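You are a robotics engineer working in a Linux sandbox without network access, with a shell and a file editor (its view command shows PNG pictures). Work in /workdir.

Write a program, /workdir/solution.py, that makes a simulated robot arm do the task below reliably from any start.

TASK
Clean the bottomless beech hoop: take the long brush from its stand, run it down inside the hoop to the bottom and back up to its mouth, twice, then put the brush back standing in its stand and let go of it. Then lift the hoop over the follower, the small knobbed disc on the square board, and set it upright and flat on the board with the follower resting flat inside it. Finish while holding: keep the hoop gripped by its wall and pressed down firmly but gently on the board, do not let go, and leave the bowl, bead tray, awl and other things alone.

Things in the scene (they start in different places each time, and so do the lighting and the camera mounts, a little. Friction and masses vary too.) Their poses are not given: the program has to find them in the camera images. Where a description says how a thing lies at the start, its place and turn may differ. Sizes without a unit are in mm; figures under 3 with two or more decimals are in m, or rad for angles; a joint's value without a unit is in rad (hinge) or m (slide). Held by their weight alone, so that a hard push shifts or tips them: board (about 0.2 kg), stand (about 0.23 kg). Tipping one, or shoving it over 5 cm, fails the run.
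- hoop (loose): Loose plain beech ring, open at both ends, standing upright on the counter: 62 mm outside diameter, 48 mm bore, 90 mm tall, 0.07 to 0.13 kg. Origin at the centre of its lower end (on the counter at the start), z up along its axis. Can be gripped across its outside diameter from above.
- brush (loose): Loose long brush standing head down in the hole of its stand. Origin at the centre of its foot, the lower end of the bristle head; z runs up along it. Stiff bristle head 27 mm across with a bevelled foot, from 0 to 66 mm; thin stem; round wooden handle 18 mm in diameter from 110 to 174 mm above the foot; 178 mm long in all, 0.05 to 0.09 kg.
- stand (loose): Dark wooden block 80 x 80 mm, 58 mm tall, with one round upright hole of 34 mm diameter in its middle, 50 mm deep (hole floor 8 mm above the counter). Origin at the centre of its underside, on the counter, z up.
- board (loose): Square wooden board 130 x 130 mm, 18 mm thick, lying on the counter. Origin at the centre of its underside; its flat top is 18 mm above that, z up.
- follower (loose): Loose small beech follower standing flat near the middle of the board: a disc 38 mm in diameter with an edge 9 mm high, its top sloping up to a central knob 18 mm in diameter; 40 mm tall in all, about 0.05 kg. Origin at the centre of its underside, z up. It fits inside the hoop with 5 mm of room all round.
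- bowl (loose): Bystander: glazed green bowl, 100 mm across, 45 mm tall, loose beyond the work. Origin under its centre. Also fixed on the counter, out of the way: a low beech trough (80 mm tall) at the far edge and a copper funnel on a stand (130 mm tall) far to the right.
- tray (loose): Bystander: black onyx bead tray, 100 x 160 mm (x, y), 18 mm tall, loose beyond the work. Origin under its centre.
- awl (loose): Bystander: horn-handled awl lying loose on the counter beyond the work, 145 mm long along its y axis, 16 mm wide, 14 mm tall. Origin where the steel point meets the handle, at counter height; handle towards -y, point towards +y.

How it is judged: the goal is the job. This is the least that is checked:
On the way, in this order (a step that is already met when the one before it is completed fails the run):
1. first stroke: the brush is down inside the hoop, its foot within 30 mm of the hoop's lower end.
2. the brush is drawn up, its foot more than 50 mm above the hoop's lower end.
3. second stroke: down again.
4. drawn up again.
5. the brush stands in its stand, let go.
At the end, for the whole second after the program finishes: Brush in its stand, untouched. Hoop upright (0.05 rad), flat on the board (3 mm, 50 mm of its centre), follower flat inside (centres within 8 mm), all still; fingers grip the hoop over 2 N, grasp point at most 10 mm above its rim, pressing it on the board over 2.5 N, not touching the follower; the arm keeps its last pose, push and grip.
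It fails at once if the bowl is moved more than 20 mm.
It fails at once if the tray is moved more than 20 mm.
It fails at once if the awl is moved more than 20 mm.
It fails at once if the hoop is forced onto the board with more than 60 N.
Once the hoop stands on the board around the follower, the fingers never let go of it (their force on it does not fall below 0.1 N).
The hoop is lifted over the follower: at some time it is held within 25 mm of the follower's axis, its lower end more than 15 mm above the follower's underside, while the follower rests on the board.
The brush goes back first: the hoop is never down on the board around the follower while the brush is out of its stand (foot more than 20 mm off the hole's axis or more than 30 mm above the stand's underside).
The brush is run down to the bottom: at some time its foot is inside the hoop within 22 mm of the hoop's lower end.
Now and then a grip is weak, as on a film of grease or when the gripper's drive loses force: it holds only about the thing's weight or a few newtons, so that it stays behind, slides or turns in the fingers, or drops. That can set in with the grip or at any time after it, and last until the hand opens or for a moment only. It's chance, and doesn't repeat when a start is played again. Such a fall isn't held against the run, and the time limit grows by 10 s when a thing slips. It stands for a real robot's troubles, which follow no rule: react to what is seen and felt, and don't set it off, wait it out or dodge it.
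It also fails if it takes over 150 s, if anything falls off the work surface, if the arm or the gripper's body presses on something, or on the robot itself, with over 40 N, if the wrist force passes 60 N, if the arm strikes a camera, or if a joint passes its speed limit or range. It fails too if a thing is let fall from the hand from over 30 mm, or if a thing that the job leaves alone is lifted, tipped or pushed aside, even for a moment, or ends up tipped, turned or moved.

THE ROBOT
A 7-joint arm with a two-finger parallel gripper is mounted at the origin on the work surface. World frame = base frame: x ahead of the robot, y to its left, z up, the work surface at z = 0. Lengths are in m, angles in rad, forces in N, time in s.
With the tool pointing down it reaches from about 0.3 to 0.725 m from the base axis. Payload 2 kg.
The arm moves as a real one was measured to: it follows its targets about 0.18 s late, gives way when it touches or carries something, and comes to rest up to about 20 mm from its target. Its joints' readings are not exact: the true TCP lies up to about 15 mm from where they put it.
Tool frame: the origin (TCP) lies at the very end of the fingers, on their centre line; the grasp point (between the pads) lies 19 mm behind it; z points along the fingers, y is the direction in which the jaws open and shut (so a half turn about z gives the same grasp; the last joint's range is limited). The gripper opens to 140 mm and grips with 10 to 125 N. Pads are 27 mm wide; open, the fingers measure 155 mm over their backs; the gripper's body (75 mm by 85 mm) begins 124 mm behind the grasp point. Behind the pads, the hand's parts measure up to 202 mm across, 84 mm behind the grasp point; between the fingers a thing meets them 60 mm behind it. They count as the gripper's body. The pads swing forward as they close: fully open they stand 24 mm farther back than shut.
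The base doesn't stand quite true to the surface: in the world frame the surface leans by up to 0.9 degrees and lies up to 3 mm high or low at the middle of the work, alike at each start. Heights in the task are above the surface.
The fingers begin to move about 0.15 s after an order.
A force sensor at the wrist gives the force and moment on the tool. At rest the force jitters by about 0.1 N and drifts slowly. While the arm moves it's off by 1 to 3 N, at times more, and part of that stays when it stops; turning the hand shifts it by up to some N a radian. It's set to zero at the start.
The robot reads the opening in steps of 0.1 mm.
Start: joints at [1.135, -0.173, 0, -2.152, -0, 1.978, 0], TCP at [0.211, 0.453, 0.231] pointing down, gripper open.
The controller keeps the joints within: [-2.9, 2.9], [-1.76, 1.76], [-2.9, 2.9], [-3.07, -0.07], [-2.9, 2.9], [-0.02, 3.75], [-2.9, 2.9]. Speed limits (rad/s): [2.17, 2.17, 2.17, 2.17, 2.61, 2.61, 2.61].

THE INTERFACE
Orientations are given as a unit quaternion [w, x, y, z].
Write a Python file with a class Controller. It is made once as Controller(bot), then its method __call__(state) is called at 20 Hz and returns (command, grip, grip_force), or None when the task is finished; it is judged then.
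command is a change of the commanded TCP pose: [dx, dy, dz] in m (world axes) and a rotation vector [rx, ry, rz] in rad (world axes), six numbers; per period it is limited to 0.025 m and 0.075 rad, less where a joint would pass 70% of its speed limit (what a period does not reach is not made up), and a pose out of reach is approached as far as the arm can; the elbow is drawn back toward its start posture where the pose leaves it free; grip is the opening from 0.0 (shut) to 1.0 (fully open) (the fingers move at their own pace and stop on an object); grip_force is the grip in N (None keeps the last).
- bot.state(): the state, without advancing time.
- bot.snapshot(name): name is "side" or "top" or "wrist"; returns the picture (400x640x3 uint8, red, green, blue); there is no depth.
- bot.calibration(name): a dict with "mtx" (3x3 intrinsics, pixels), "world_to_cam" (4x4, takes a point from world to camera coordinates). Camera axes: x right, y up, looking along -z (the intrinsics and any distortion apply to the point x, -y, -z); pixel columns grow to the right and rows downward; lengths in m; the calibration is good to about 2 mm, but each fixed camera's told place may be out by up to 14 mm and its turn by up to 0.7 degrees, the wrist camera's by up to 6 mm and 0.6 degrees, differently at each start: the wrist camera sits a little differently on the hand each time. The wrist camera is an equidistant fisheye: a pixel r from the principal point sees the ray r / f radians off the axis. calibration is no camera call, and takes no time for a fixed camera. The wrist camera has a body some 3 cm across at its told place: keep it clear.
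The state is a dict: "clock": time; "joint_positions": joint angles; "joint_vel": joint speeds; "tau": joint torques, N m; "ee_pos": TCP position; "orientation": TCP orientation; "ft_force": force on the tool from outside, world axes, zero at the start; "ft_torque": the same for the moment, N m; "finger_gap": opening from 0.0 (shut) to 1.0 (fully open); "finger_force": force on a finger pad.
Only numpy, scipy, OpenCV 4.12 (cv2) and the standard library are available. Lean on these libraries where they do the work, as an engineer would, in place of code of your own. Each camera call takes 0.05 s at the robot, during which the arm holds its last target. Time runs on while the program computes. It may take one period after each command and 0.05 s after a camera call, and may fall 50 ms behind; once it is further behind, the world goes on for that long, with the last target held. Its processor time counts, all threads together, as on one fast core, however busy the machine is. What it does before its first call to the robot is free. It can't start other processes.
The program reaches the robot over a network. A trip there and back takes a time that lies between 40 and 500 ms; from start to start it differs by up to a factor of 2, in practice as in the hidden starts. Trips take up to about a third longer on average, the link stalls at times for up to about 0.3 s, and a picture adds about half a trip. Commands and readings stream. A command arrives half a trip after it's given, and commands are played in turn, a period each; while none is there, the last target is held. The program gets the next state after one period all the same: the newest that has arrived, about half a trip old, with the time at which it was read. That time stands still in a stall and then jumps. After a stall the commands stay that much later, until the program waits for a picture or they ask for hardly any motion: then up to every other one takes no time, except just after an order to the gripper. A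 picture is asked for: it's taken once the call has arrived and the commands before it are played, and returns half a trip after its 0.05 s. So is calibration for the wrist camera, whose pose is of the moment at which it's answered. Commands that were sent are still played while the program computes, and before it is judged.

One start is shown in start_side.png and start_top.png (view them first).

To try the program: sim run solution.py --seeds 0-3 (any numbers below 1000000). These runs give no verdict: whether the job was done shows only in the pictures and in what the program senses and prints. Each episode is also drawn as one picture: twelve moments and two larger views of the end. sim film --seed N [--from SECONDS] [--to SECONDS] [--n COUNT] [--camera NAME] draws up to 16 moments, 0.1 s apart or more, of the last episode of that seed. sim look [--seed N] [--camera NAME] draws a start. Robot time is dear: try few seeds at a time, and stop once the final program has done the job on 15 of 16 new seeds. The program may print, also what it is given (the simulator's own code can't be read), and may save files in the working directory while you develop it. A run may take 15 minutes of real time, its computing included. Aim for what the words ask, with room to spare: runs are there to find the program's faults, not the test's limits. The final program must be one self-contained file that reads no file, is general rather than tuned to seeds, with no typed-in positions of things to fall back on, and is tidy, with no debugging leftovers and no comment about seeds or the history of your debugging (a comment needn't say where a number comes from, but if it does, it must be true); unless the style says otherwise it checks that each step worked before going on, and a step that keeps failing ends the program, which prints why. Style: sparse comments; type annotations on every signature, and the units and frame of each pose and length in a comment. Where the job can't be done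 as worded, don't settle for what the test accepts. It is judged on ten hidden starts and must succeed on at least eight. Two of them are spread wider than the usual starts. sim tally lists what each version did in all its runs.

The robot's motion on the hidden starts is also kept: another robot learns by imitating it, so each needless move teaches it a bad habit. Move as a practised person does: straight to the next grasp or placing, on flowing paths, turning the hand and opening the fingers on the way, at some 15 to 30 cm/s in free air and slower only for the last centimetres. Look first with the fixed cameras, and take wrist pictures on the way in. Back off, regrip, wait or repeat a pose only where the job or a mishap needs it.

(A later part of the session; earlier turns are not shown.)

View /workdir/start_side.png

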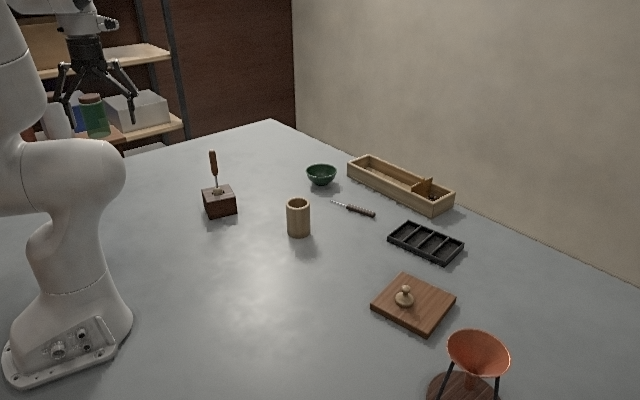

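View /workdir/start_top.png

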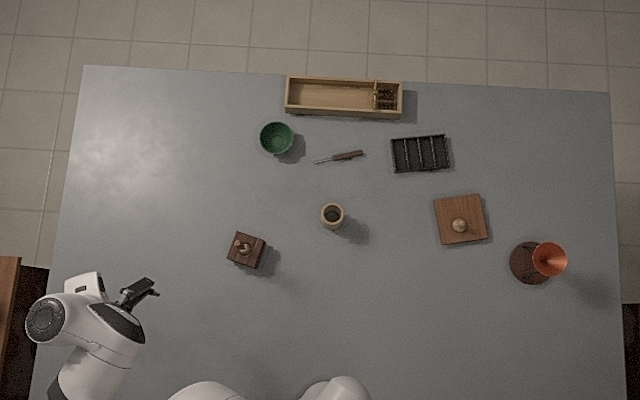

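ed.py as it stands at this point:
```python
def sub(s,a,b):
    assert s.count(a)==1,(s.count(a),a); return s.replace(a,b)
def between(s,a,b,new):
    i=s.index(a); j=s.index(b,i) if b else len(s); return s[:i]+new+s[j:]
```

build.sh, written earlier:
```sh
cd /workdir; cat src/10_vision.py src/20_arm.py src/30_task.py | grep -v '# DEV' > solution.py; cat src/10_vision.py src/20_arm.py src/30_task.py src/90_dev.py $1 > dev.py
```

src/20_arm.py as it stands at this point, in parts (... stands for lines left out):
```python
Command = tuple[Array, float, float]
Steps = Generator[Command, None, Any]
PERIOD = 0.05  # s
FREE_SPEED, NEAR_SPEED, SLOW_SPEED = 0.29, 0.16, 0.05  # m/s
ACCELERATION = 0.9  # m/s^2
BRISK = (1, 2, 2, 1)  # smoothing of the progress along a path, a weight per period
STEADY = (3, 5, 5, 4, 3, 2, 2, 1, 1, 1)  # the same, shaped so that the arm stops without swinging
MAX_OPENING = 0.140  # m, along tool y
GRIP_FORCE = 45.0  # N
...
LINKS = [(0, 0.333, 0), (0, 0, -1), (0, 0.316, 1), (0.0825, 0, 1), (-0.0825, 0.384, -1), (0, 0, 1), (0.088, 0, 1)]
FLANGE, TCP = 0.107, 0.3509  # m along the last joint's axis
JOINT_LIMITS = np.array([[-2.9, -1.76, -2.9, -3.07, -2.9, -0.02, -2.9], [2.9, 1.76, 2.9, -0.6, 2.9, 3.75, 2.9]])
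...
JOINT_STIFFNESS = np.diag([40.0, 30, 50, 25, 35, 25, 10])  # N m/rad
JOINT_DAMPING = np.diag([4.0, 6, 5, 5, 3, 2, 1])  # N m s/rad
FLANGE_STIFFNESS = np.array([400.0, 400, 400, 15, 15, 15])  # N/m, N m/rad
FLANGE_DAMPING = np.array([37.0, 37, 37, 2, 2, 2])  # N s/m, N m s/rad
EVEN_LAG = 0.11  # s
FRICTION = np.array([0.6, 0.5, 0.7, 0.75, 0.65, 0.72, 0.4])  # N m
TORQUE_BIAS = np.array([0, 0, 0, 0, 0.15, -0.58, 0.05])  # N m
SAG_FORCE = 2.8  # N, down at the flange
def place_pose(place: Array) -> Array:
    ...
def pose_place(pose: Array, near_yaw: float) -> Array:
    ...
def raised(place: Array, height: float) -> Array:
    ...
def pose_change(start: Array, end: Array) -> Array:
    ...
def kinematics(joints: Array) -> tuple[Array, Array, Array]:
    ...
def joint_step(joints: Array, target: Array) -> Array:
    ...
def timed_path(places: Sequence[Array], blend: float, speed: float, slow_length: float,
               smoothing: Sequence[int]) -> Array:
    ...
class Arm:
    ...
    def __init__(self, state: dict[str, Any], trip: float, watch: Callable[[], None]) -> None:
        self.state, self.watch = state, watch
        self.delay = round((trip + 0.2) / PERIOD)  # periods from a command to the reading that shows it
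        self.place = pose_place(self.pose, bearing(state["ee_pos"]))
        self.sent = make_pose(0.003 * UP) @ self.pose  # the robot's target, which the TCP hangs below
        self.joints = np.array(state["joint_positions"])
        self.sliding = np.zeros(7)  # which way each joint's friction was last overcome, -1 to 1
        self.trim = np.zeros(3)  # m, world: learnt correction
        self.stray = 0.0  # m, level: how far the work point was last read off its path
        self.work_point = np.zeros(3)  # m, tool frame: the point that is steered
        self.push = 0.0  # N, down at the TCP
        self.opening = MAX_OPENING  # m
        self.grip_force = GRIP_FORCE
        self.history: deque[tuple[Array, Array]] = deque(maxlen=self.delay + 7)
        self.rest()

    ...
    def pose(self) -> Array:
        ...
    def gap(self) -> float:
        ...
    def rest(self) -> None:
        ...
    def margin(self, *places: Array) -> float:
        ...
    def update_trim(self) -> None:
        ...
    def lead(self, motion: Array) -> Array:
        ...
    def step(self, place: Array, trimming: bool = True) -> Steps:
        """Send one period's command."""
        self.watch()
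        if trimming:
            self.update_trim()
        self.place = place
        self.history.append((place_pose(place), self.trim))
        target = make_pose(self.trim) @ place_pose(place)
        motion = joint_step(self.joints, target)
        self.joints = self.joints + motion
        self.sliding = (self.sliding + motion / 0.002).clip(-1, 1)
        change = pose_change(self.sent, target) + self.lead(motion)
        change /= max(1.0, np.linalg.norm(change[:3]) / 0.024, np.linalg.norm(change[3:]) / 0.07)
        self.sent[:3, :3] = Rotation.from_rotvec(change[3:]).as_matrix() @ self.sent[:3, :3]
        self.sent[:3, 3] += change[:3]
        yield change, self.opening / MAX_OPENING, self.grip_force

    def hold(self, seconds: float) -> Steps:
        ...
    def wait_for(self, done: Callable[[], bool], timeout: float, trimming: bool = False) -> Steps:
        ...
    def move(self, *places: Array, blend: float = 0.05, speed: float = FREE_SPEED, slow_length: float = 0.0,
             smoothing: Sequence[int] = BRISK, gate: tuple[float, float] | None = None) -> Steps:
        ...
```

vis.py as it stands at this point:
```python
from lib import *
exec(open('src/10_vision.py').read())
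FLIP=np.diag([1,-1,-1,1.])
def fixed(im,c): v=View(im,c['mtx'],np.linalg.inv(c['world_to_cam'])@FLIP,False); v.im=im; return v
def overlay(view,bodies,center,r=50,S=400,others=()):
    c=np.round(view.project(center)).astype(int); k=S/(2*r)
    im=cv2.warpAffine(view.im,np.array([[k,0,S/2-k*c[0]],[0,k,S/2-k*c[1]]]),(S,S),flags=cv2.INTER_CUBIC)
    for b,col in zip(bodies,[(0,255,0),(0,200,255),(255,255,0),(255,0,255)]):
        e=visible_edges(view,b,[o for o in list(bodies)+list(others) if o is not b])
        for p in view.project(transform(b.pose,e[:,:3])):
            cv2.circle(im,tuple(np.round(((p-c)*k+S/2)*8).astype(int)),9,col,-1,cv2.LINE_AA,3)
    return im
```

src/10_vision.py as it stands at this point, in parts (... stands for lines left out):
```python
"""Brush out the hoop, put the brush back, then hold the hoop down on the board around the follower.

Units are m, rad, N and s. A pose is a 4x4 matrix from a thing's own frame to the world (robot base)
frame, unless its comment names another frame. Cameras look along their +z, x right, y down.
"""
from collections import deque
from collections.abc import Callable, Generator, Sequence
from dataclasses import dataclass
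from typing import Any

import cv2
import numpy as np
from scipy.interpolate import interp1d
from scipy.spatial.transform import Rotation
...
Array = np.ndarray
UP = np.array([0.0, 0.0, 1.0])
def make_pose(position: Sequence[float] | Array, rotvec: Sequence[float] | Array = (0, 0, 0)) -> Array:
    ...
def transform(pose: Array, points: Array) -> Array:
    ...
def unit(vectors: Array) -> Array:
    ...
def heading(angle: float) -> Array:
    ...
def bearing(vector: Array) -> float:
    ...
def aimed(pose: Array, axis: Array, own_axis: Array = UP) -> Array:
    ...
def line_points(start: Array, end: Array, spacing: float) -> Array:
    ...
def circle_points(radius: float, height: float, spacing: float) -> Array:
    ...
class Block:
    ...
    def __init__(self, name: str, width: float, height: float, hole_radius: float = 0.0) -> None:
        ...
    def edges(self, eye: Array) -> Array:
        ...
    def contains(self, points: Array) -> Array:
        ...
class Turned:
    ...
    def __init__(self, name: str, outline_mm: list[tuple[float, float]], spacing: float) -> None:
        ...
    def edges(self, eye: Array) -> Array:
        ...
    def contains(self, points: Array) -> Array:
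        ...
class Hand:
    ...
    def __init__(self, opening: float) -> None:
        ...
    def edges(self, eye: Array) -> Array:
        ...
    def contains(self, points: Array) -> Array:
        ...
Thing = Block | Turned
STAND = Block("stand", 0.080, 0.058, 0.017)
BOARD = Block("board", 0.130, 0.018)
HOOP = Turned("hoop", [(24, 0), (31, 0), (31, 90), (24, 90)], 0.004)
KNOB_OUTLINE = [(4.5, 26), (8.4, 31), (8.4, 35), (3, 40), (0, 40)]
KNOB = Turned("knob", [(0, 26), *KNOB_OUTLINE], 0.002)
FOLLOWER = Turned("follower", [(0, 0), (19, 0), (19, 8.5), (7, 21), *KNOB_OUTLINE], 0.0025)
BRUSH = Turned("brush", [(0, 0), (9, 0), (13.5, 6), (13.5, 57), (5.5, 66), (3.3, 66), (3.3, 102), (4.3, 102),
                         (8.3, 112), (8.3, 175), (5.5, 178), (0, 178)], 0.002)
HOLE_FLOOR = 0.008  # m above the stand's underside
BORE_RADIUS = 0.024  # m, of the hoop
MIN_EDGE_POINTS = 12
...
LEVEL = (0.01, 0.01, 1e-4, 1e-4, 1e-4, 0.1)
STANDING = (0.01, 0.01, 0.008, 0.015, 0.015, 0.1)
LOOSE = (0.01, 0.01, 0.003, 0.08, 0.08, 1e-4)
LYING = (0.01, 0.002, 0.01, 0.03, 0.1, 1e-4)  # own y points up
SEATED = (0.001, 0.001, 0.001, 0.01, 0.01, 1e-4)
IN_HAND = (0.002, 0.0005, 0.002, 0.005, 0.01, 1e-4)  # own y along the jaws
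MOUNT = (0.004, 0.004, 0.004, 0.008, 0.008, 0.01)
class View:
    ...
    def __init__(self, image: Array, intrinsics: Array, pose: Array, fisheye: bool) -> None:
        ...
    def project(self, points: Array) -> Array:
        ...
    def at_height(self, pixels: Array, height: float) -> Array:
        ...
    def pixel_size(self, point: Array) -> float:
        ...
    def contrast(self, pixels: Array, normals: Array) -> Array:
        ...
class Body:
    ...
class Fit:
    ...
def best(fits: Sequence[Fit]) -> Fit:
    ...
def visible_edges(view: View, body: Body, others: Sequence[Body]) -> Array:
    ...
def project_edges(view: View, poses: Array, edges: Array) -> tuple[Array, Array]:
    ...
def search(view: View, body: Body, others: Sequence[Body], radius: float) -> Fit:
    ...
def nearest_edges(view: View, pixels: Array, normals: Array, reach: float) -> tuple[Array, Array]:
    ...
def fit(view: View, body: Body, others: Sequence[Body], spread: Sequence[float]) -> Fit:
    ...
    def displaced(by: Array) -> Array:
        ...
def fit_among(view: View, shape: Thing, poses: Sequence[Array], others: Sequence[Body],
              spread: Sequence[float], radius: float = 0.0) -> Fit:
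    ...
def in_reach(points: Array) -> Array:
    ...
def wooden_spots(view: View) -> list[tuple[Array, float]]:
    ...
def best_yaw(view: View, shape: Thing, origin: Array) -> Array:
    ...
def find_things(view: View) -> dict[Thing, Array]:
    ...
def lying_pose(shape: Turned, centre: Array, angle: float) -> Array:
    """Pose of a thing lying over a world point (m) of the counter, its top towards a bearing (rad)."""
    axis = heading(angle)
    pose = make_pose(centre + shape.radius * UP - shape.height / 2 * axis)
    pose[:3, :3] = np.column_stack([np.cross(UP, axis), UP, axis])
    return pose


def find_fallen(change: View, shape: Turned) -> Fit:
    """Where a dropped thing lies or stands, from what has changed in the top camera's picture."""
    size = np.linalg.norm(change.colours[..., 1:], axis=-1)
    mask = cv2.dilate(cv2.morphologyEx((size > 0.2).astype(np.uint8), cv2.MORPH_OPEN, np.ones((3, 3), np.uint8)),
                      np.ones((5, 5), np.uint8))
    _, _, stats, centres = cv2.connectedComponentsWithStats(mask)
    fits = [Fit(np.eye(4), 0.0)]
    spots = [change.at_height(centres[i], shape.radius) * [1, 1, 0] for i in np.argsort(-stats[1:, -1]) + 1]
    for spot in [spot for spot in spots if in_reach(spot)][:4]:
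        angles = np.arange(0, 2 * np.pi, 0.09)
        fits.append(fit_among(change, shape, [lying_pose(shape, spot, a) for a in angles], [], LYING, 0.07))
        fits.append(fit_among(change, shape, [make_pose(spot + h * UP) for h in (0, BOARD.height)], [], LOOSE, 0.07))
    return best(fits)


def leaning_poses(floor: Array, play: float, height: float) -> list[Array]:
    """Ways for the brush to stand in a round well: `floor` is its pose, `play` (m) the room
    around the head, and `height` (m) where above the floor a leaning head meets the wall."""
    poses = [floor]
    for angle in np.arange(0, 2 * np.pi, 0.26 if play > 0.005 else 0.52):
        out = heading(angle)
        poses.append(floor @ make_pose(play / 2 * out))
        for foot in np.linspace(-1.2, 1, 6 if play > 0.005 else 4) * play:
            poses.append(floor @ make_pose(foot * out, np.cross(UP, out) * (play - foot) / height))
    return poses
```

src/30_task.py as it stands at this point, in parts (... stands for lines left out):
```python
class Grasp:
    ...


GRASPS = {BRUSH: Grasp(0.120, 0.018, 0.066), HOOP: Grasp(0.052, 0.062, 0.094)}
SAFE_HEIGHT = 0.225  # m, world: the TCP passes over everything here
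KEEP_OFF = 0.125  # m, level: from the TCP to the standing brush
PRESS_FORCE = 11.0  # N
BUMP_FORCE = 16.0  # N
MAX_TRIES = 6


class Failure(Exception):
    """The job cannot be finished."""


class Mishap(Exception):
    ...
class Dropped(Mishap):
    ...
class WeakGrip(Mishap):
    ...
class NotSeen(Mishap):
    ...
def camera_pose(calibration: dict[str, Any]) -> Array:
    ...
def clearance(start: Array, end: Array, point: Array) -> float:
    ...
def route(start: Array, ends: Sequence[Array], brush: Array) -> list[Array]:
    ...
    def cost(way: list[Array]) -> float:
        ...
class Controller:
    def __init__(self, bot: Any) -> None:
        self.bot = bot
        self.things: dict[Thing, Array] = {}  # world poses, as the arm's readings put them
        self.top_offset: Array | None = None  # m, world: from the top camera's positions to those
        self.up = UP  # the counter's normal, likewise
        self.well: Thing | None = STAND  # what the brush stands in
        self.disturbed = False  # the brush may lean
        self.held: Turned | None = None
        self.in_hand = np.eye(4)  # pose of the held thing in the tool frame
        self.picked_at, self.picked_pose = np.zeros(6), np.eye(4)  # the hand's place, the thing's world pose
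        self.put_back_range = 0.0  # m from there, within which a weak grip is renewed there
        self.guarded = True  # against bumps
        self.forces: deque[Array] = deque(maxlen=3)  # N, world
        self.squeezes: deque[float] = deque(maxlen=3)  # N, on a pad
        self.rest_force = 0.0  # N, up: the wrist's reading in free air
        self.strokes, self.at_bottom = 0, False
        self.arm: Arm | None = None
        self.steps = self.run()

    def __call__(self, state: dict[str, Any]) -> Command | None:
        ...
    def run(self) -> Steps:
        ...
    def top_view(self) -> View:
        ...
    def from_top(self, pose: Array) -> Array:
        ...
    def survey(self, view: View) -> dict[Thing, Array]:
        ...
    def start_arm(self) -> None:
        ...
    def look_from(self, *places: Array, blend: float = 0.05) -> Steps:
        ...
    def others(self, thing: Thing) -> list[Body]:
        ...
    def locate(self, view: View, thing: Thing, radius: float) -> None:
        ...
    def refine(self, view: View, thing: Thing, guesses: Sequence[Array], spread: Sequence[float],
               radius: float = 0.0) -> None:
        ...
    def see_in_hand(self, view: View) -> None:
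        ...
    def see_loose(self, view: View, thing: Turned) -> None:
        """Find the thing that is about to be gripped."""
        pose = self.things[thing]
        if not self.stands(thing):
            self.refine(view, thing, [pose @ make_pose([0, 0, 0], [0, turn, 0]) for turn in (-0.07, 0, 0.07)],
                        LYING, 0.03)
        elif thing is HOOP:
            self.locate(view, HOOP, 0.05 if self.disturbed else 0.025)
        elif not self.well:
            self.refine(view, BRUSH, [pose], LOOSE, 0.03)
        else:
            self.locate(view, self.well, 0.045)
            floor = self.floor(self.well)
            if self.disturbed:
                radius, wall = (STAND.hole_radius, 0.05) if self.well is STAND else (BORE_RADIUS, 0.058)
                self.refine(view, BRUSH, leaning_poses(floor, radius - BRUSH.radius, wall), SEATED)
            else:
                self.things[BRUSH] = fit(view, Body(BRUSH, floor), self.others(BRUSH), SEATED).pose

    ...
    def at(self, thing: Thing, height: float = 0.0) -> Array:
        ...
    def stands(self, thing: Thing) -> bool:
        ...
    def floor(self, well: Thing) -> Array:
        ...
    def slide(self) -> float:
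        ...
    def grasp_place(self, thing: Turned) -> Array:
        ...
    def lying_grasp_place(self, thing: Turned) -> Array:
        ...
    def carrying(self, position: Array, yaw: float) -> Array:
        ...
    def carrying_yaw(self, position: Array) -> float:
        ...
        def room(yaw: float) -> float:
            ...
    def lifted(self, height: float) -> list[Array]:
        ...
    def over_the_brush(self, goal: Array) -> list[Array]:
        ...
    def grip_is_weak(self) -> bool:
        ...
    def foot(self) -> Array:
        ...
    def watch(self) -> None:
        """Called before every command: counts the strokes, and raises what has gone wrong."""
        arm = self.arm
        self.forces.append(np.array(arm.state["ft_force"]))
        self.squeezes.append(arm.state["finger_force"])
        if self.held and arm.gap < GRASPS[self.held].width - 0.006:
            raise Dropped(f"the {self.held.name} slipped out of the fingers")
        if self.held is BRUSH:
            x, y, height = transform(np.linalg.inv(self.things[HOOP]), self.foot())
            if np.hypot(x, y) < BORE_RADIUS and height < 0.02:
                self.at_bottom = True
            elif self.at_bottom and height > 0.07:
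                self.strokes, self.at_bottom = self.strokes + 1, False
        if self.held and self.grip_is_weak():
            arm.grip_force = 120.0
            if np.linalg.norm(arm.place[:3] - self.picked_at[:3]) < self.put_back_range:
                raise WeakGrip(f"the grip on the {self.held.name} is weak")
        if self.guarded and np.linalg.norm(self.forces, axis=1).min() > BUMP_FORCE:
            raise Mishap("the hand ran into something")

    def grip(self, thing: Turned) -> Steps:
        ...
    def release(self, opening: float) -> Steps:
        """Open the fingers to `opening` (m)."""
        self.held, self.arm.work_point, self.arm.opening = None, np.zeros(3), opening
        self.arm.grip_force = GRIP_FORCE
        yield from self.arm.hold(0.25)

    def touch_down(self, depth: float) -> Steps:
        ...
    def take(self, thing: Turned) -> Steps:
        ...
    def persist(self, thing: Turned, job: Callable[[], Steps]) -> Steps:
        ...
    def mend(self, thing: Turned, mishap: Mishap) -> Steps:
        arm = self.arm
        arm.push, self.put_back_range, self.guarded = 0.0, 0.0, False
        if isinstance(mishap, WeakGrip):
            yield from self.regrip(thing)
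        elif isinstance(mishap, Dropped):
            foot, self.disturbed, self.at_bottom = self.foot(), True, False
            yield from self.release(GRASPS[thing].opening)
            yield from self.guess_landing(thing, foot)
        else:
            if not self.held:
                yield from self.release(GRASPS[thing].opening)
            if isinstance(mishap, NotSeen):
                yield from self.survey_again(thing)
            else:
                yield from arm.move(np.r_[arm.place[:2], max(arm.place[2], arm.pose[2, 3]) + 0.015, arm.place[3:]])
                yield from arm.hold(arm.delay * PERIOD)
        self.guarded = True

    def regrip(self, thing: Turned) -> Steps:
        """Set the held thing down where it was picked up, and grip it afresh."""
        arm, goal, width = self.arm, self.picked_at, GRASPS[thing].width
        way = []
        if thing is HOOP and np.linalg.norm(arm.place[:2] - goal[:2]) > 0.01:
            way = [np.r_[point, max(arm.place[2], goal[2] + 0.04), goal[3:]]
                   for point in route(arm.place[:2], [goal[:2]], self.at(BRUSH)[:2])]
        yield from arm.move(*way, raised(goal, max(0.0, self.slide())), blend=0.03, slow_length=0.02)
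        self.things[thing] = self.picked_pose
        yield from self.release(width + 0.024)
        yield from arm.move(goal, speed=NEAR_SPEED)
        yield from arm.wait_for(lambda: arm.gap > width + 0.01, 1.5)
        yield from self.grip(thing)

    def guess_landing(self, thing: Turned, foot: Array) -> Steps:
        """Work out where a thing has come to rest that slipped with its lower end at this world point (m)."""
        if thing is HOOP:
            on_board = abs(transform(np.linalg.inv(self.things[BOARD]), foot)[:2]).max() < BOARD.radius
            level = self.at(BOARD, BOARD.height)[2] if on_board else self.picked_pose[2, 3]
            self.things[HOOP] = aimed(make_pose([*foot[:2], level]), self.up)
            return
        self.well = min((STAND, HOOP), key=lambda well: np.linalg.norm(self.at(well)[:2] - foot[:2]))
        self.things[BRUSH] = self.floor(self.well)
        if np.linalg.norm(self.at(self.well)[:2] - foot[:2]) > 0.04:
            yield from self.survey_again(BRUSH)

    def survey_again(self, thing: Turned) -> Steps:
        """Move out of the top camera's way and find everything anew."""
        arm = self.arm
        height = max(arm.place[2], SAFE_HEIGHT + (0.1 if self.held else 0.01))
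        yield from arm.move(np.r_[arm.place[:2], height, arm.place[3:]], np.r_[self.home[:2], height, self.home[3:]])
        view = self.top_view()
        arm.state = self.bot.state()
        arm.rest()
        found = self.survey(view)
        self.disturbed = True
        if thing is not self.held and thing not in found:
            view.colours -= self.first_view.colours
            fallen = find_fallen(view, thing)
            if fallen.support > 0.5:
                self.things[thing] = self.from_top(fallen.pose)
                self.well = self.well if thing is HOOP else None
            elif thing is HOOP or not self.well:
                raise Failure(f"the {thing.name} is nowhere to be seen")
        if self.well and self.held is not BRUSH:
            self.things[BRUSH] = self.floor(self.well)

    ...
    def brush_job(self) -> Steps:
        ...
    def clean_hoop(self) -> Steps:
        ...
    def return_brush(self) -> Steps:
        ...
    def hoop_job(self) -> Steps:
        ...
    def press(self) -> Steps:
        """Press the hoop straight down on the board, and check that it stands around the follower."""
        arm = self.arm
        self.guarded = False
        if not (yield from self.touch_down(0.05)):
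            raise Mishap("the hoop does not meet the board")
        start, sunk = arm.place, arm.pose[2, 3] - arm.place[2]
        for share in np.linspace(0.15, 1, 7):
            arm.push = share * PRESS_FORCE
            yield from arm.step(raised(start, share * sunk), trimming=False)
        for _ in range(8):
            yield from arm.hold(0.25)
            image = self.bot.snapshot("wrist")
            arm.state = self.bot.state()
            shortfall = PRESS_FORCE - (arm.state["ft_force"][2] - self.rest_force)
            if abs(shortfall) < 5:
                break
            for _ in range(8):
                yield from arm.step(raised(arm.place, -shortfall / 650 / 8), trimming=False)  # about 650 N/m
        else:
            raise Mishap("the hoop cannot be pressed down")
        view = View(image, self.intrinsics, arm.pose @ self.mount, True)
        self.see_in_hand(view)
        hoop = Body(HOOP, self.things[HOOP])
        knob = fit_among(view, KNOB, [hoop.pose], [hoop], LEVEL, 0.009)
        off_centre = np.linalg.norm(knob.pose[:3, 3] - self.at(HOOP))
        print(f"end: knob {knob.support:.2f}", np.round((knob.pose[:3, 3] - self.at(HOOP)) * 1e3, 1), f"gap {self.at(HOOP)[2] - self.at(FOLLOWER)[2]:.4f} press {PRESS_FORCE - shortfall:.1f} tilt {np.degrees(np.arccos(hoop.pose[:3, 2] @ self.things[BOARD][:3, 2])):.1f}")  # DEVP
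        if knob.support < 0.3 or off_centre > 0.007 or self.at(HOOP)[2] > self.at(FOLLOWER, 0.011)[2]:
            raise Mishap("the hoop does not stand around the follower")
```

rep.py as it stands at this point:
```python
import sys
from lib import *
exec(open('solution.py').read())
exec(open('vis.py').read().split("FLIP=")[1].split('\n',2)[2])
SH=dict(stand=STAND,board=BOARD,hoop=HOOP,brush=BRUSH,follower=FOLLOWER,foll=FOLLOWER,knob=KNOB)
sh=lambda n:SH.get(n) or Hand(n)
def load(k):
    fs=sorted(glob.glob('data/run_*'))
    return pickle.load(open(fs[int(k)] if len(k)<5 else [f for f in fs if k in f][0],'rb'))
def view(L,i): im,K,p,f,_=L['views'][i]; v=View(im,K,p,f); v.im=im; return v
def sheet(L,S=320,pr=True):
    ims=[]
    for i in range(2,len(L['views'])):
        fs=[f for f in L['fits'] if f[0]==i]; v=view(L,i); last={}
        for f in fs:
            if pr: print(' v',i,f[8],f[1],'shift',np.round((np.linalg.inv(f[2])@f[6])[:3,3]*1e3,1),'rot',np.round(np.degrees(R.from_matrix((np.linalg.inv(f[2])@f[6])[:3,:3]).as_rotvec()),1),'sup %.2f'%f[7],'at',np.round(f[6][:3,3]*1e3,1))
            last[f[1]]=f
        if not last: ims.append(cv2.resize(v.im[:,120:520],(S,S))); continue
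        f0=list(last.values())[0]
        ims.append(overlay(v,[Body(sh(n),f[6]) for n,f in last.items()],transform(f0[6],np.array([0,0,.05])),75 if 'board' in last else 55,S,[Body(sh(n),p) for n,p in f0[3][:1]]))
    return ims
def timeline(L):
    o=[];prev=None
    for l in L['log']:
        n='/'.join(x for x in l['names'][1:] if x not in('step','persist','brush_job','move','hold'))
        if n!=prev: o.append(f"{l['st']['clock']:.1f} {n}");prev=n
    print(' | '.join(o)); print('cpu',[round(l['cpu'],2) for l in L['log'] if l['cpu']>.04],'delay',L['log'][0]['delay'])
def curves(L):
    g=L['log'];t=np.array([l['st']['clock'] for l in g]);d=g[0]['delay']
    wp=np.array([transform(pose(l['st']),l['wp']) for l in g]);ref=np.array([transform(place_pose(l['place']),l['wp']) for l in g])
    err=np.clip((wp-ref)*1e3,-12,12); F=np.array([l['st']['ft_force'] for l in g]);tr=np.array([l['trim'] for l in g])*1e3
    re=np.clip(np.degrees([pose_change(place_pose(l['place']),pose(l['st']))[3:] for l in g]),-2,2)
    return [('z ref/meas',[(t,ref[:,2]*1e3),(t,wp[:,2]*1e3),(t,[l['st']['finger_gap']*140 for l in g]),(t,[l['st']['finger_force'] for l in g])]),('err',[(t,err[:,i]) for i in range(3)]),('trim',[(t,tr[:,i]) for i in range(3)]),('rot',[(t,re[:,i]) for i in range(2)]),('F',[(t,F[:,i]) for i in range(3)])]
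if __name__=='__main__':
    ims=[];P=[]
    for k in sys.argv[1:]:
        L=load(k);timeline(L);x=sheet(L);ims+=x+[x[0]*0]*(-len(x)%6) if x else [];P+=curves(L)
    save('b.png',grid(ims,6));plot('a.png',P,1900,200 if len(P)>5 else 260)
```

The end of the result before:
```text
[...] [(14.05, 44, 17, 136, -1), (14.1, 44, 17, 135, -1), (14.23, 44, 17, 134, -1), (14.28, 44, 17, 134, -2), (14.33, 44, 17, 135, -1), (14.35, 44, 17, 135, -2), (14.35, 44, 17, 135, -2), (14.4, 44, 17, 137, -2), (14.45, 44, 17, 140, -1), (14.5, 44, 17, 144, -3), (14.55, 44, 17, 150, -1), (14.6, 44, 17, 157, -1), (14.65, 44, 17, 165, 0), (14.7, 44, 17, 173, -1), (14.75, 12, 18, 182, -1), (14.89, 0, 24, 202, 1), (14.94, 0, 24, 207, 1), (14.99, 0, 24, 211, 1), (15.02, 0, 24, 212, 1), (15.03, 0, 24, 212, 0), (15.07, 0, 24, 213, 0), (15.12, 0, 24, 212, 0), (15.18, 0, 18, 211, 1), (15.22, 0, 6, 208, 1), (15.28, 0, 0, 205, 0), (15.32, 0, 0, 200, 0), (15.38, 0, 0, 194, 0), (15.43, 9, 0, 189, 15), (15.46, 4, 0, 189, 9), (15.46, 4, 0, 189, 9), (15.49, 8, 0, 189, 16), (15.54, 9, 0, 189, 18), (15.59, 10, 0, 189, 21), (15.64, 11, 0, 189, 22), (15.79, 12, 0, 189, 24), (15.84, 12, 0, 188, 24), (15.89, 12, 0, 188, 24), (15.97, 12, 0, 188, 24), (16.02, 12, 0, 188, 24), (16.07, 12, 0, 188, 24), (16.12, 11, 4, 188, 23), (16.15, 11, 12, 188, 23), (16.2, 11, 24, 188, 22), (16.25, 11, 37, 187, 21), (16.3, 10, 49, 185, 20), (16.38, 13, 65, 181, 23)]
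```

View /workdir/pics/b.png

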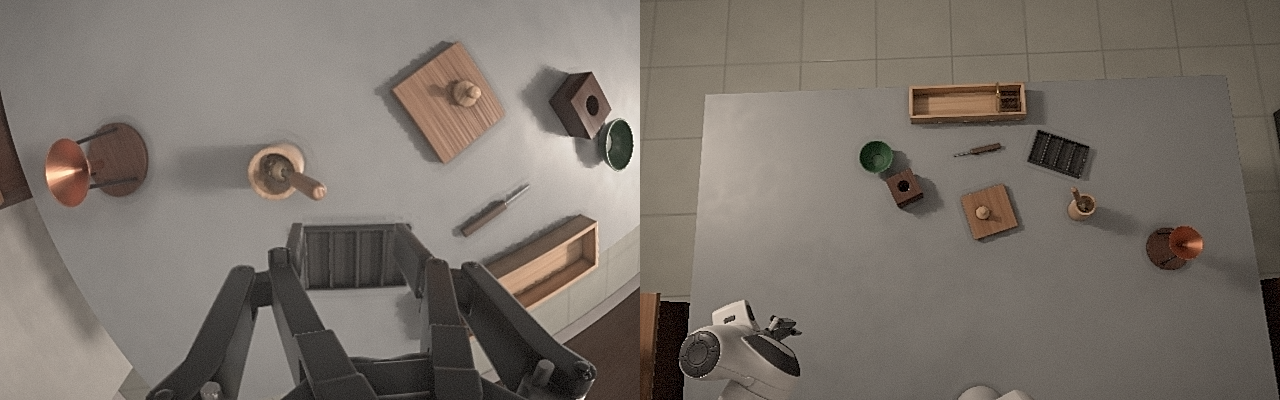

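```bash
cd /workdir; python3 - <<'E'
from ed import *
s=open('src/20_arm.py').read()
s=sub(s,"        self.grip_force = GRIP_FORCE\n","")
s=sub(s,"MAX_OPENING, self.grip_force\n","MAX_OPENING, GRIP_FORCE\n")
open('src/20_arm.py','w').write(s)
s=open('src/10_vision.py').read()
s=between(s,"def find_fallen","def leaning_poses",'''def find_fallen(view: View, before: View, shape: Turned) -> Fit:
    """Where a dropped thing lies or stands, from the top camera's pictures now and before the drop."""
    change = copy(view)
    change.colours = view.colours - before.colours
    mask = (np.linalg.norm(change.colours[..., 1:], axis=-1) > 0.15).astype(np.uint8)
    mask = cv2.dilate(cv2.morphologyEx(mask, cv2.MORPH_OPEN, np.ones((3, 3), np.uint8)), np.ones((5, 5), np.uint8))
    _, _, stats, centres = cv2.connectedComponentsWithStats(mask)
    spots = [view.at_height(centres[i], shape.radius) * [1, 1, 0] for i in np.argsort(-stats[1:, -1]) + 1]
    fits = [Fit(np.eye(4), 0.0)]
    for spot in [spot for spot in spots if in_reach(spot)][:4]:
        lying = [lying_pose(shape, spot, angle) for angle in np.arange(0, 2 * np.pi, 0.09)]
        standing = [make_pose(spot + height * UP) for height in (0, BOARD.height)]
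        for guesses, spread in ((lying, LYING), (standing, LEVEL)):
            found = fit_among(change, shape, guesses, [], spread, 0.07)
            now = fit(view, Body(shape, found.pose), [], SEATED)  # the place it has left shows as a change too
            fits.append(Fit(found.pose, min(found.support, now.support)))
    return best(fits)


''')
s=sub(s,"from dataclasses","from copy import copy\nfrom dataclasses")
open('src/10_vision.py','w').write(s)
s=open('src/30_task.py').read()
s=sub(s,"MAX_TRIES = 6","MAX_TRIES = 8")
s=sub(s,"        self.arm.grip_force = GRIP_FORCE\n","")
s=between(s,"        if self.held and self.grip_is_weak():","    def grip(",'''        if (self.held and self.grip_is_weak()
                and np.linalg.norm(arm.place[:3] - self.picked_at[:3]) < self.put_back_range):
            raise WeakGrip(f"the grip on the {self.held.name} is weak")
        self.grace -= 1
        if self.grace < 0 and np.linalg.norm(self.forces, axis=1).min() > BUMP_FORCE:
            raise Mishap("the hand ran into something")

''')
s=sub(s,"        self.guarded = True  # against bumps\n","        self.grace = 0.0  # periods for which a high wrist force is no surprise\n")
s=sub(s,"        self.guarded = False\n","        self.grace = np.inf\n")
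s=between(s,"        arm.push, self.put_back_range","    def regrip",'''        arm.push, self.put_back_range, self.grace = 0.0, 0.0, np.inf
        if isinstance(mishap, WeakGrip):
            yield from self.regrip(thing)
        else:
            foot = self.foot()
            if isinstance(mishap, Dropped):
                self.held, self.disturbed, self.at_bottom = None, True, False
                arm.work_point = np.zeros(3)
            arm.place = raised(arm.place, max(0.0, arm.pose[2, 3] - arm.place[2]))  # stop pushing at once
            if isinstance(mishap, Dropped):
                yield from arm.move(np.r_[arm.place[:2], max(arm.place[2], SAFE_HEIGHT), arm.place[3:]])
                yield from self.guess_landing(thing, foot)
            elif not self.held:
                yield from self.release(GRASPS[thing].opening)
            if isinstance(mishap, NotSeen):
                yield from self.survey_again(thing)
        self.grace = arm.delay + 8

''')
s=sub(s,'''        if np.linalg.norm(self.at(self.well)[:2] - foot[:2]) > 0.04:
''','''        if np.linalg.norm(self.at(self.well)[:2] - foot[:2]) > 0.05:
''')
s=between(s,"            view.colours -=","        if self.well and self.held is not",'''            fallen = find_fallen(view, self.first_view, thing)
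            pose = self.from_top(fallen.pose)
            wells = [well for well in (STAND, HOOP) if np.linalg.norm(self.at(well)[:2] - pose[:2, 3]) < 0.03]
            if fallen.support > 0.5:
                self.things[thing] = pose
                if thing is BRUSH:
                    self.well = wells[0] if wells and self.stands(BRUSH) else None
            elif thing is HOOP or not self.well:
                raise Failure(f"the {thing.name} is nowhere to be seen")
''')
s=sub(s,"self.locate(view, HOOP, 0.05 if self.disturbed else 0.025)","self.locate(view, HOOP, 0.07 if self.disturbed else 0.025)")
s=sub(s,"self.locate(view, self.well, 0.045)","self.locate(view, self.well, 0.07 if self.disturbed else 0.05)")
open('src/30_task.py','w').write(s)
E
cat > inj.sh <<'E'
# usage: inj.sh seed phase ticks_after open_ticks [extra]
cat > /workdir/src/_inj.py <<F
_c=dict(n=0)
def INJECT(s,names,r):
    if _c['n']<=$3 and 'mend' in names: _c['n']=0
    elif '$2' in '/'.join(names) or _c['n']: _c['n']+=1
    if $3<_c['n']<=$3+$4 and s.held: return r[0],(GRASPS[s.held].width+${5:-0.004})/.14,r[2]
    return r
F
sh /workdir/build.sh src/_inj.py; sim run dev.py --seeds $1 | grep -v '^1 run\|printed'
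E
sed -i "s/if pr: print(' v'/if pr and 'find_things' not in f[8]: print(' v'/; s/            last\[f\[1\]\]=f/            if 'find_things' not in f[8] and (f[8]!='find_fallen*' or f[1] not in last or f[7]>last[f[1]][7]) and f[8]!='find_fallen': last[f[1]]=f/" rep.py
sh inj.sh 9 clean_hoop/move 36 4; sh inj.sh 10 clean_hoop/look_from 30 4; python3 rep.py -2 -1
```

View /workdir/pics/b.png

```text
seed 9: ran (54.78 s, 1.21 s of it while the program computed)
  peaks (forces smoothed over 0.04 s; joint_speed as a share of its limit): {'wrist_N': 29.14, 'joint_speed': 0.43}
    15.0 s: the brush slipped out of the fingers.
    29.9 s: the hand ran into something.
    34.7 s: the hand ran into something.
    39.8 s: the hand ran into something.
    end: knob 0.48 [-2.2  2.5 -0. ] gap 0.0025 press 8.4 tilt 1.0
    log 1565.904
seed 9 drawn, picture: /workdir/pics/film_29_9.png
seed 10: ran (71.78 s, 1.31 s of it while the program computed)
  peaks (forces smoothed over 0.04 s; joint_speed as a share of its limit): {'wrist_N': 24.92, 'joint_speed': 0.68}
    9.2 s: the brush slipped out of the fingers.
    39.1 s: the hand ran into something.
    end: knob 0.38 [ 2.8 -9.   0. ] gap 0.0055 press 11.3 tilt 2.3
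    57.6 s: the hoop does not stand around the follower.
    end: knob 0.40 [ 2.6 -8.8  0. ] gap 0.0011 press 7.4 tilt 1.2
    64.6 s: the hoop does not stand around the follower.
    end: knob 0.64 [-3.8  1.7 -0. ] gap 0.0021 press 7.0 tilt 1.1
    log 1689.901
seed 10 drawn, picture: /workdir/pics/film_30_10.png
2.2 take/look_from | 5.9 take | 7.0 take/grip/wait_for | 8.1 clean_hoop/look_from | 12.1 clean_hoop | 15.0 mend | 15.4 take/look_from | 17.4 take | 19.3 take/grip/wait_for | 20.4 clean_hoop/look_from | 23.1 return_brush/look_from | 28.2 return_brush | 29.6 return_brush/wait_for | 29.9 return_brush/look_from | 32.5 return_brush | 34.3 return_brush/wait_for | 34.7 return_brush/look_from | 37.3 return_brush | 37.8 return_brush/wait_for | 38.3 return_brush | 39.3 return_brush/wait_for | 39.4 return_brush/release | 39.8 mend/release | 40.0 take/look_from | 43.8 take | 44.8 take/grip/wait_for | 45.8 hoop_job/look_from | 48.9 hoop_job | 50.7 hoop_job/press/touch_down | 51.6 hoop_job/press | 53.1 
cpu [0.13, 0.05, 0.05, 0.52, 0.43, 0.06, 0.5, 0.41, 0.05, 0.18, 0.15] delay 15
 v 2 locate* stand shift [-1.2 -1.   4.4] rot [-0.1  0.1  0.3] sup 0.71 at [631.7 189.4   4.4]
 v 2 see_loose brush shift [0.5 0.7 0.1] rot [-0.5 -0.2  0. ] sup 0.58 at [631.8 190.3  12.5]
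 v 3 see_in_hand brush shift [0.4 0.1 0.6] rot [-0.  -0.2  0. ] sup 0.59 at [ 600.2 -248.1  132.3]
 v 3 locate* hoop shift [ 0.2 -1.5 -0.1] rot [-1.  -0.2  1.9] sup 0.67 at [ 599.5 -257.2    4.3]
 v 4 locate* hoop shift [ 1.2 -1.3 -0.1] rot [-0.5 -0.4  0.2] sup 0.66 at [ 600.8 -258.5    4.2]
 v 4 refine* brush shift [-0.8  0.5 -0.1] rot [-2.7  0.6  0.4] sup 0.45 at [ 603.4 -258.     4. ]
 v 5 see_in_hand brush shift [ 2.1 -0.2  0.7] rot [-0.   0.1  0. ] sup 0.32 at [ 601.8 -255.4  133.7]
 v 5 see_in_hand* brush shift [28.7  0.1 35.1] rot [ -0.  -12.1  -0. ] sup 0.50 at [ 626.3 -265.1  152.6]
 v 5 locate* hoop shift [ 0.8 -0.8 -0.9] rot [-0.2 -0.2  0.1] sup 0.65 at [ 601.6 -259.3    3.4]
 v 6 see_in_hand brush shift [-0.1  0.1  0.1] rot [-0.  -0.1 -0. ] sup 0.63 at [631.7 188.6  93.7]
 v 6 locate* stand shift [-0.5 -0.8  1.4] rot [-0.  -0.6 -0.3] sup 0.67 at [631.6 188.5   5.8]
 v 7 see_in_hand brush shift [ 0.2 -0.  -0. ] rot [-0.  -0.1 -0. ] sup 0.54 at [629.  188.1  95.4]
 v 7 see_in_hand* brush shift [ 4.6 -0.   0.1] rot [ 0.  -1.7  0. ] sup 0.59 at [633.3 189.3  79.5]
 v 7 locate* stand shift [ 0.6  0.  -0.1] rot [-0.   0.1  0.5] sup 0.66 at [632.1 188.8   5.7]
 v 8 see_in_hand brush shift [-0. -0. -0.] rot [-0. -0. -0.] sup 0.53 at [628.5 187.6  89.3]
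 v 8 see_in_hand* brush shift [ 4.6 -0.  -7.9] rot [ 0.  -1.6  0. ] sup 0.61 at [633.1 188.9  65.4]
 v 8 locate* stand shift [ 0.   0.1 -3.8] rot [ 0.   0.1 -0. ] sup 0.67 at [632.1 188.9   1.9]
 v 9 locate* hoop shift [-0.9  0.4  5.3] rot [ 0.3  0.  -0.1] sup 0.65 at [ 593.9 -253.8    8.7]
 v 10 see_in_hand hoop shift [0.5 0.3 1.8] rot [ 0.  -0.3 -0. ] sup 0.50 at [546.5 -98.9  82.5]
 v 10 see_in_hand* hoop shift [-9.9 -0.   0.7] rot [ 0.1  7.8 -0. ] sup 0.52 at [546.  -99.1  84.7]
 v 10 locate* board shift [ 1.4  0.7 -0.8] rot [-0.  -0.1  0.6] sup 0.77 at [558.2 -53.7   3.6]
 v 10 refine* follower shift [-2.6  1.9  0. ] rot [-0. -0. -0.] sup 0.55 at [553.1 -34.2  21.6]
 v 11 see_in_hand hoop shift [ 0.3 -0.  -0.2] rot [ 0.  -0.2  0. ] sup 0.48 at [554.9 -35.8  24.1]
 v 11 see_in_hand* hoop shift [-10.1   0.1  -4.7] rot [-0.   7.8  0. ] sup 0.48 at [555.2 -35.8  23. ]
 v 11 press* knob shift [-2.4  2.4  0.1] rot [ 0.  0. -0.] sup 0.48 at [552.7 -33.4  24.1]
1.3 take/look_from | 4.7 take | 5.8 take/grip/wait_for | 6.8 clean_hoop/look_from | 9.2 mend | 9.4 mend/guess_landing/survey_again | 13.4 take/look_from | 20.0 take | 21.4 take/touch_down | 23.2 take | 23.5 take/grip/wait_for | 24.4 clean_hoop/look_from | 29.5 clean_hoop | 32.5 return_brush/look_from | 37.1 return_brush | 37.6 return_brush/wait_for | 37.8 return_brush | 38.8 return_brush/wait_for | 39.1 return_brush/look_from | 41.8 return_brush | 42.2 return_brush/wait_for | 42.5 return_brush | 43.4 return_brush/release | 43.8 take/look_from | 48.0 take | 49.0 take/wait_for | 49.9 take | 50.0 take/grip/wait_for | 50.8 hoop_job/look_from | 54.2 hoop_job | 55.8 hoop_job/press/touch_down | 56.4 hoop_job/press | 57.6 hoop_job/look_from | 59.8 hoop_job | 60.8 hoop_job/wait_for | 61.8 hoop_job | 62.5 hoop_job/press/touch_down | 63.3 hoop_job/press | 64.6 hoop_job/look_from | 66.7 hoop_job | 68.4 hoop_job/press/touch_down | 69.0 hoop_job/press | 70.2 
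cpu [0.15, 0.08, 1.75, 0.06, 0.18, 0.07, 0.29, 0.07, 0.1, 0.07, 0.05, 0.05, 0.05, 0.05] delay 13
 v 2 locate* stand shift [0.3 0.1 3.1] rot [-0.   0.   0.3] sup 0.74 at [626.8 279.9   3.1]
 v 2 see_loose brush shift [0.3 1.  0. ] rot [-0.8 -0.7 -0. ] sup 0.55 at [626.7 280.9  11.2]
 v 3 find_fallen* brush shift [-32.   -0.2  84.2] rot [ 0.2 84.3 -0.2] sup 0.77 at [606.4  24.4  13.3]
 v 3 find_fallen brush shift [ 0.  -0.   0.1] rot [0. 0. 0.] sup 0.75 at [606.4  24.4  13.3]
 v 3 find_fallen* brush shift [-37.6 -31.2  -0. ] rot [-0. -0. -0.] sup 0.26 at [564.3 -38.8  18. ]
 v 3 find_fallen brush shift [0.1 0.1 0. ] rot [-0. -0. -0.] sup 0.25 at [564.4 -38.7  18. ]
 v 3 find_fallen* brush shift [-140.6   -0.2   74.5] rot [ 0.2 84.5 -0.2] sup 0.77 at [606.1  24.5  13.3]
 v 3 find_fallen brush shift [ 0.1 -0.   0. ] rot [ 0.  -0.1 -0. ] sup 0.76 at [606.2  24.4  13.3]
 v 3 find_fallen* brush shift [  5.   20.5 -18. ] rot [ 0. -0.  0.] sup 0.18 at [597.8 -95.8   0. ]
 v 3 find_fallen brush shift [ 0.1 -0.1  0. ] rot [ 0. -0. -0.] sup 0.18 at [597.9 -95.9   0. ]
 v 3 find_fallen* brush shift [ 20.4  -0.1 115.8] rot [   0.  -148.     0.1] sup 0.33 at [607.4 280.9  13.4]
 v 3 find_fallen brush shift [0.  0.1 0.5] rot [-0.  0.  0.] sup 0.22 at [607.8 281.2  13.5]
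 v 3 find_fallen* brush shift [-19.7 -15.5 -18. ] rot [-0. -0. -0.] sup 0.66 at [614.3 286.   -0. ]
 v 3 find_fallen brush shift [ 0.8 -0.2  0.2] rot [0.  0.4 0. ] sup 0.28 at [615.1 285.8   0.2]
 v 4 refine* brush shift [-10.2   0.8  12. ] rot [ 0.8  0.8 -0. ] sup 0.53 at [610.2  11.5  17.2]
 v 5 see_in_hand brush shift [-1.8  0.9  1.1] rot [ 0.1  0.3 -0. ] sup 0.63 at [ 603.5 -303.1  127.6]
 v 5 locate* hoop shift [-3.3 -0.   8.7] rot [-1.7 -0.9  0.1] sup 0.77 at [ 605.6 -316.2   11.8]
 v 6 see_in_hand brush shift [-1.3  0.2  1.1] rot [ 0.2  0.1 -0. ] sup 0.75 at [618.5 274.6  92.3]
 v 6 locate* stand shift [ 1.5 -1.3 -2.3] rot [-0.8  0.   0.6] sup 0.76 at [621.4 283.    0.9]
 v 7 see_in_hand brush shift [-2.  -0.7 -0.6] rot [ 0.1  0.2 -0. ] sup 0.63 at [617.3 278.8  88.8]
 v 7 locate* stand shift [-1.   1.6  2.8] rot [-0.3 -0.1 -0.3] sup 0.83 at [621.6 280.6   3.6]
 v 8 locate* hoop shift [ 0.3 -0.9 -5.9] rot [-0.7  0.7 -0. ] sup 0.76 at [ 602.5 -320.7    5.9]
 v 9 see_in_hand hoop shift [-0.4  0.6  1.6] rot [ 0.  -0.1  0. ] sup 0.71 at [451.8  -1.5  84.8]
 v 9 locate* board shift [ 0.9 -0.5 -3.4] rot [-0.1 -0.   1. ] sup 0.99 at [447.1  32.1  -0.2]
 v 9 refine* follower shift [1.3 1.2 0. ] rot [ 0. -0. -0.] sup 0.59 at [441.8  63.   17.8]
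 v 10 see_in_hand hoop shift [0.3 0.2 0.9] rot [ 0.1 -0.2  0. ] sup 0.65 at [449.2  60.4  23.3]
 v 10 press* knob shift [ 1.5 -9.2 -0.3] rot [-0.  0.  0.] sup 0.38 at [452.   51.4  23.3]
 v 11 see_in_hand hoop shift [-0.6  0.1  0.8] rot [ 0.1  0.2 -0. ] sup 0.73 at [508.   74.1  75.3]
 v 11 locate* board shift [ 1.9 -0.3  5.5] rot [-0.3  0.  -0. ] sup 0.96 at [451.4  33.7   5.3]
 v 11 refine* follower shift [-0.   4.4  0. ] rot [0. 0. 0.] sup 0.56 at [442.   66.2  23.3]
 v 12 see_in_hand hoop shift [ 0.6 -0.  -0.1] rot [ 0.1 -0.4  0. ] sup 0.68 at [446.1  66.3  24.4]
 v 12 press* knob shift [ 1.4 -9.1 -0.2] rot [-0.  0. -0.] sup 0.40 at [448.6  57.4  24.4]
 v 13 see_in_hand hoop shift [-0.8 -0.   0.7] rot [ 0.2  0.2 -0. ] sup 0.78 at [508.2  80.2  85.2]
 v 13 locate* board shift [-0.6 -0.3 -0. ] rot [-0.1 -0.  -0.1] sup 0.96 at [451.5  33.1   5.3]
 v 13 refine* follower shift [-0.1 -0.3 -0. ] rot [ 0.  0. -0.] sup 0.63 at [442.3  65.4  23.3]
 v 14 see_in_hand hoop shift [0.4 0.1 0.1] rot [ 0.  -0.2 -0. ] sup 0.67 at [445.1  64.5  25.4]
 v 14 press* knob shift [-3.6  2.2  0.1] rot [0. 0. 0.] sup 0.64 at [441.3  66.2  25.3]
```

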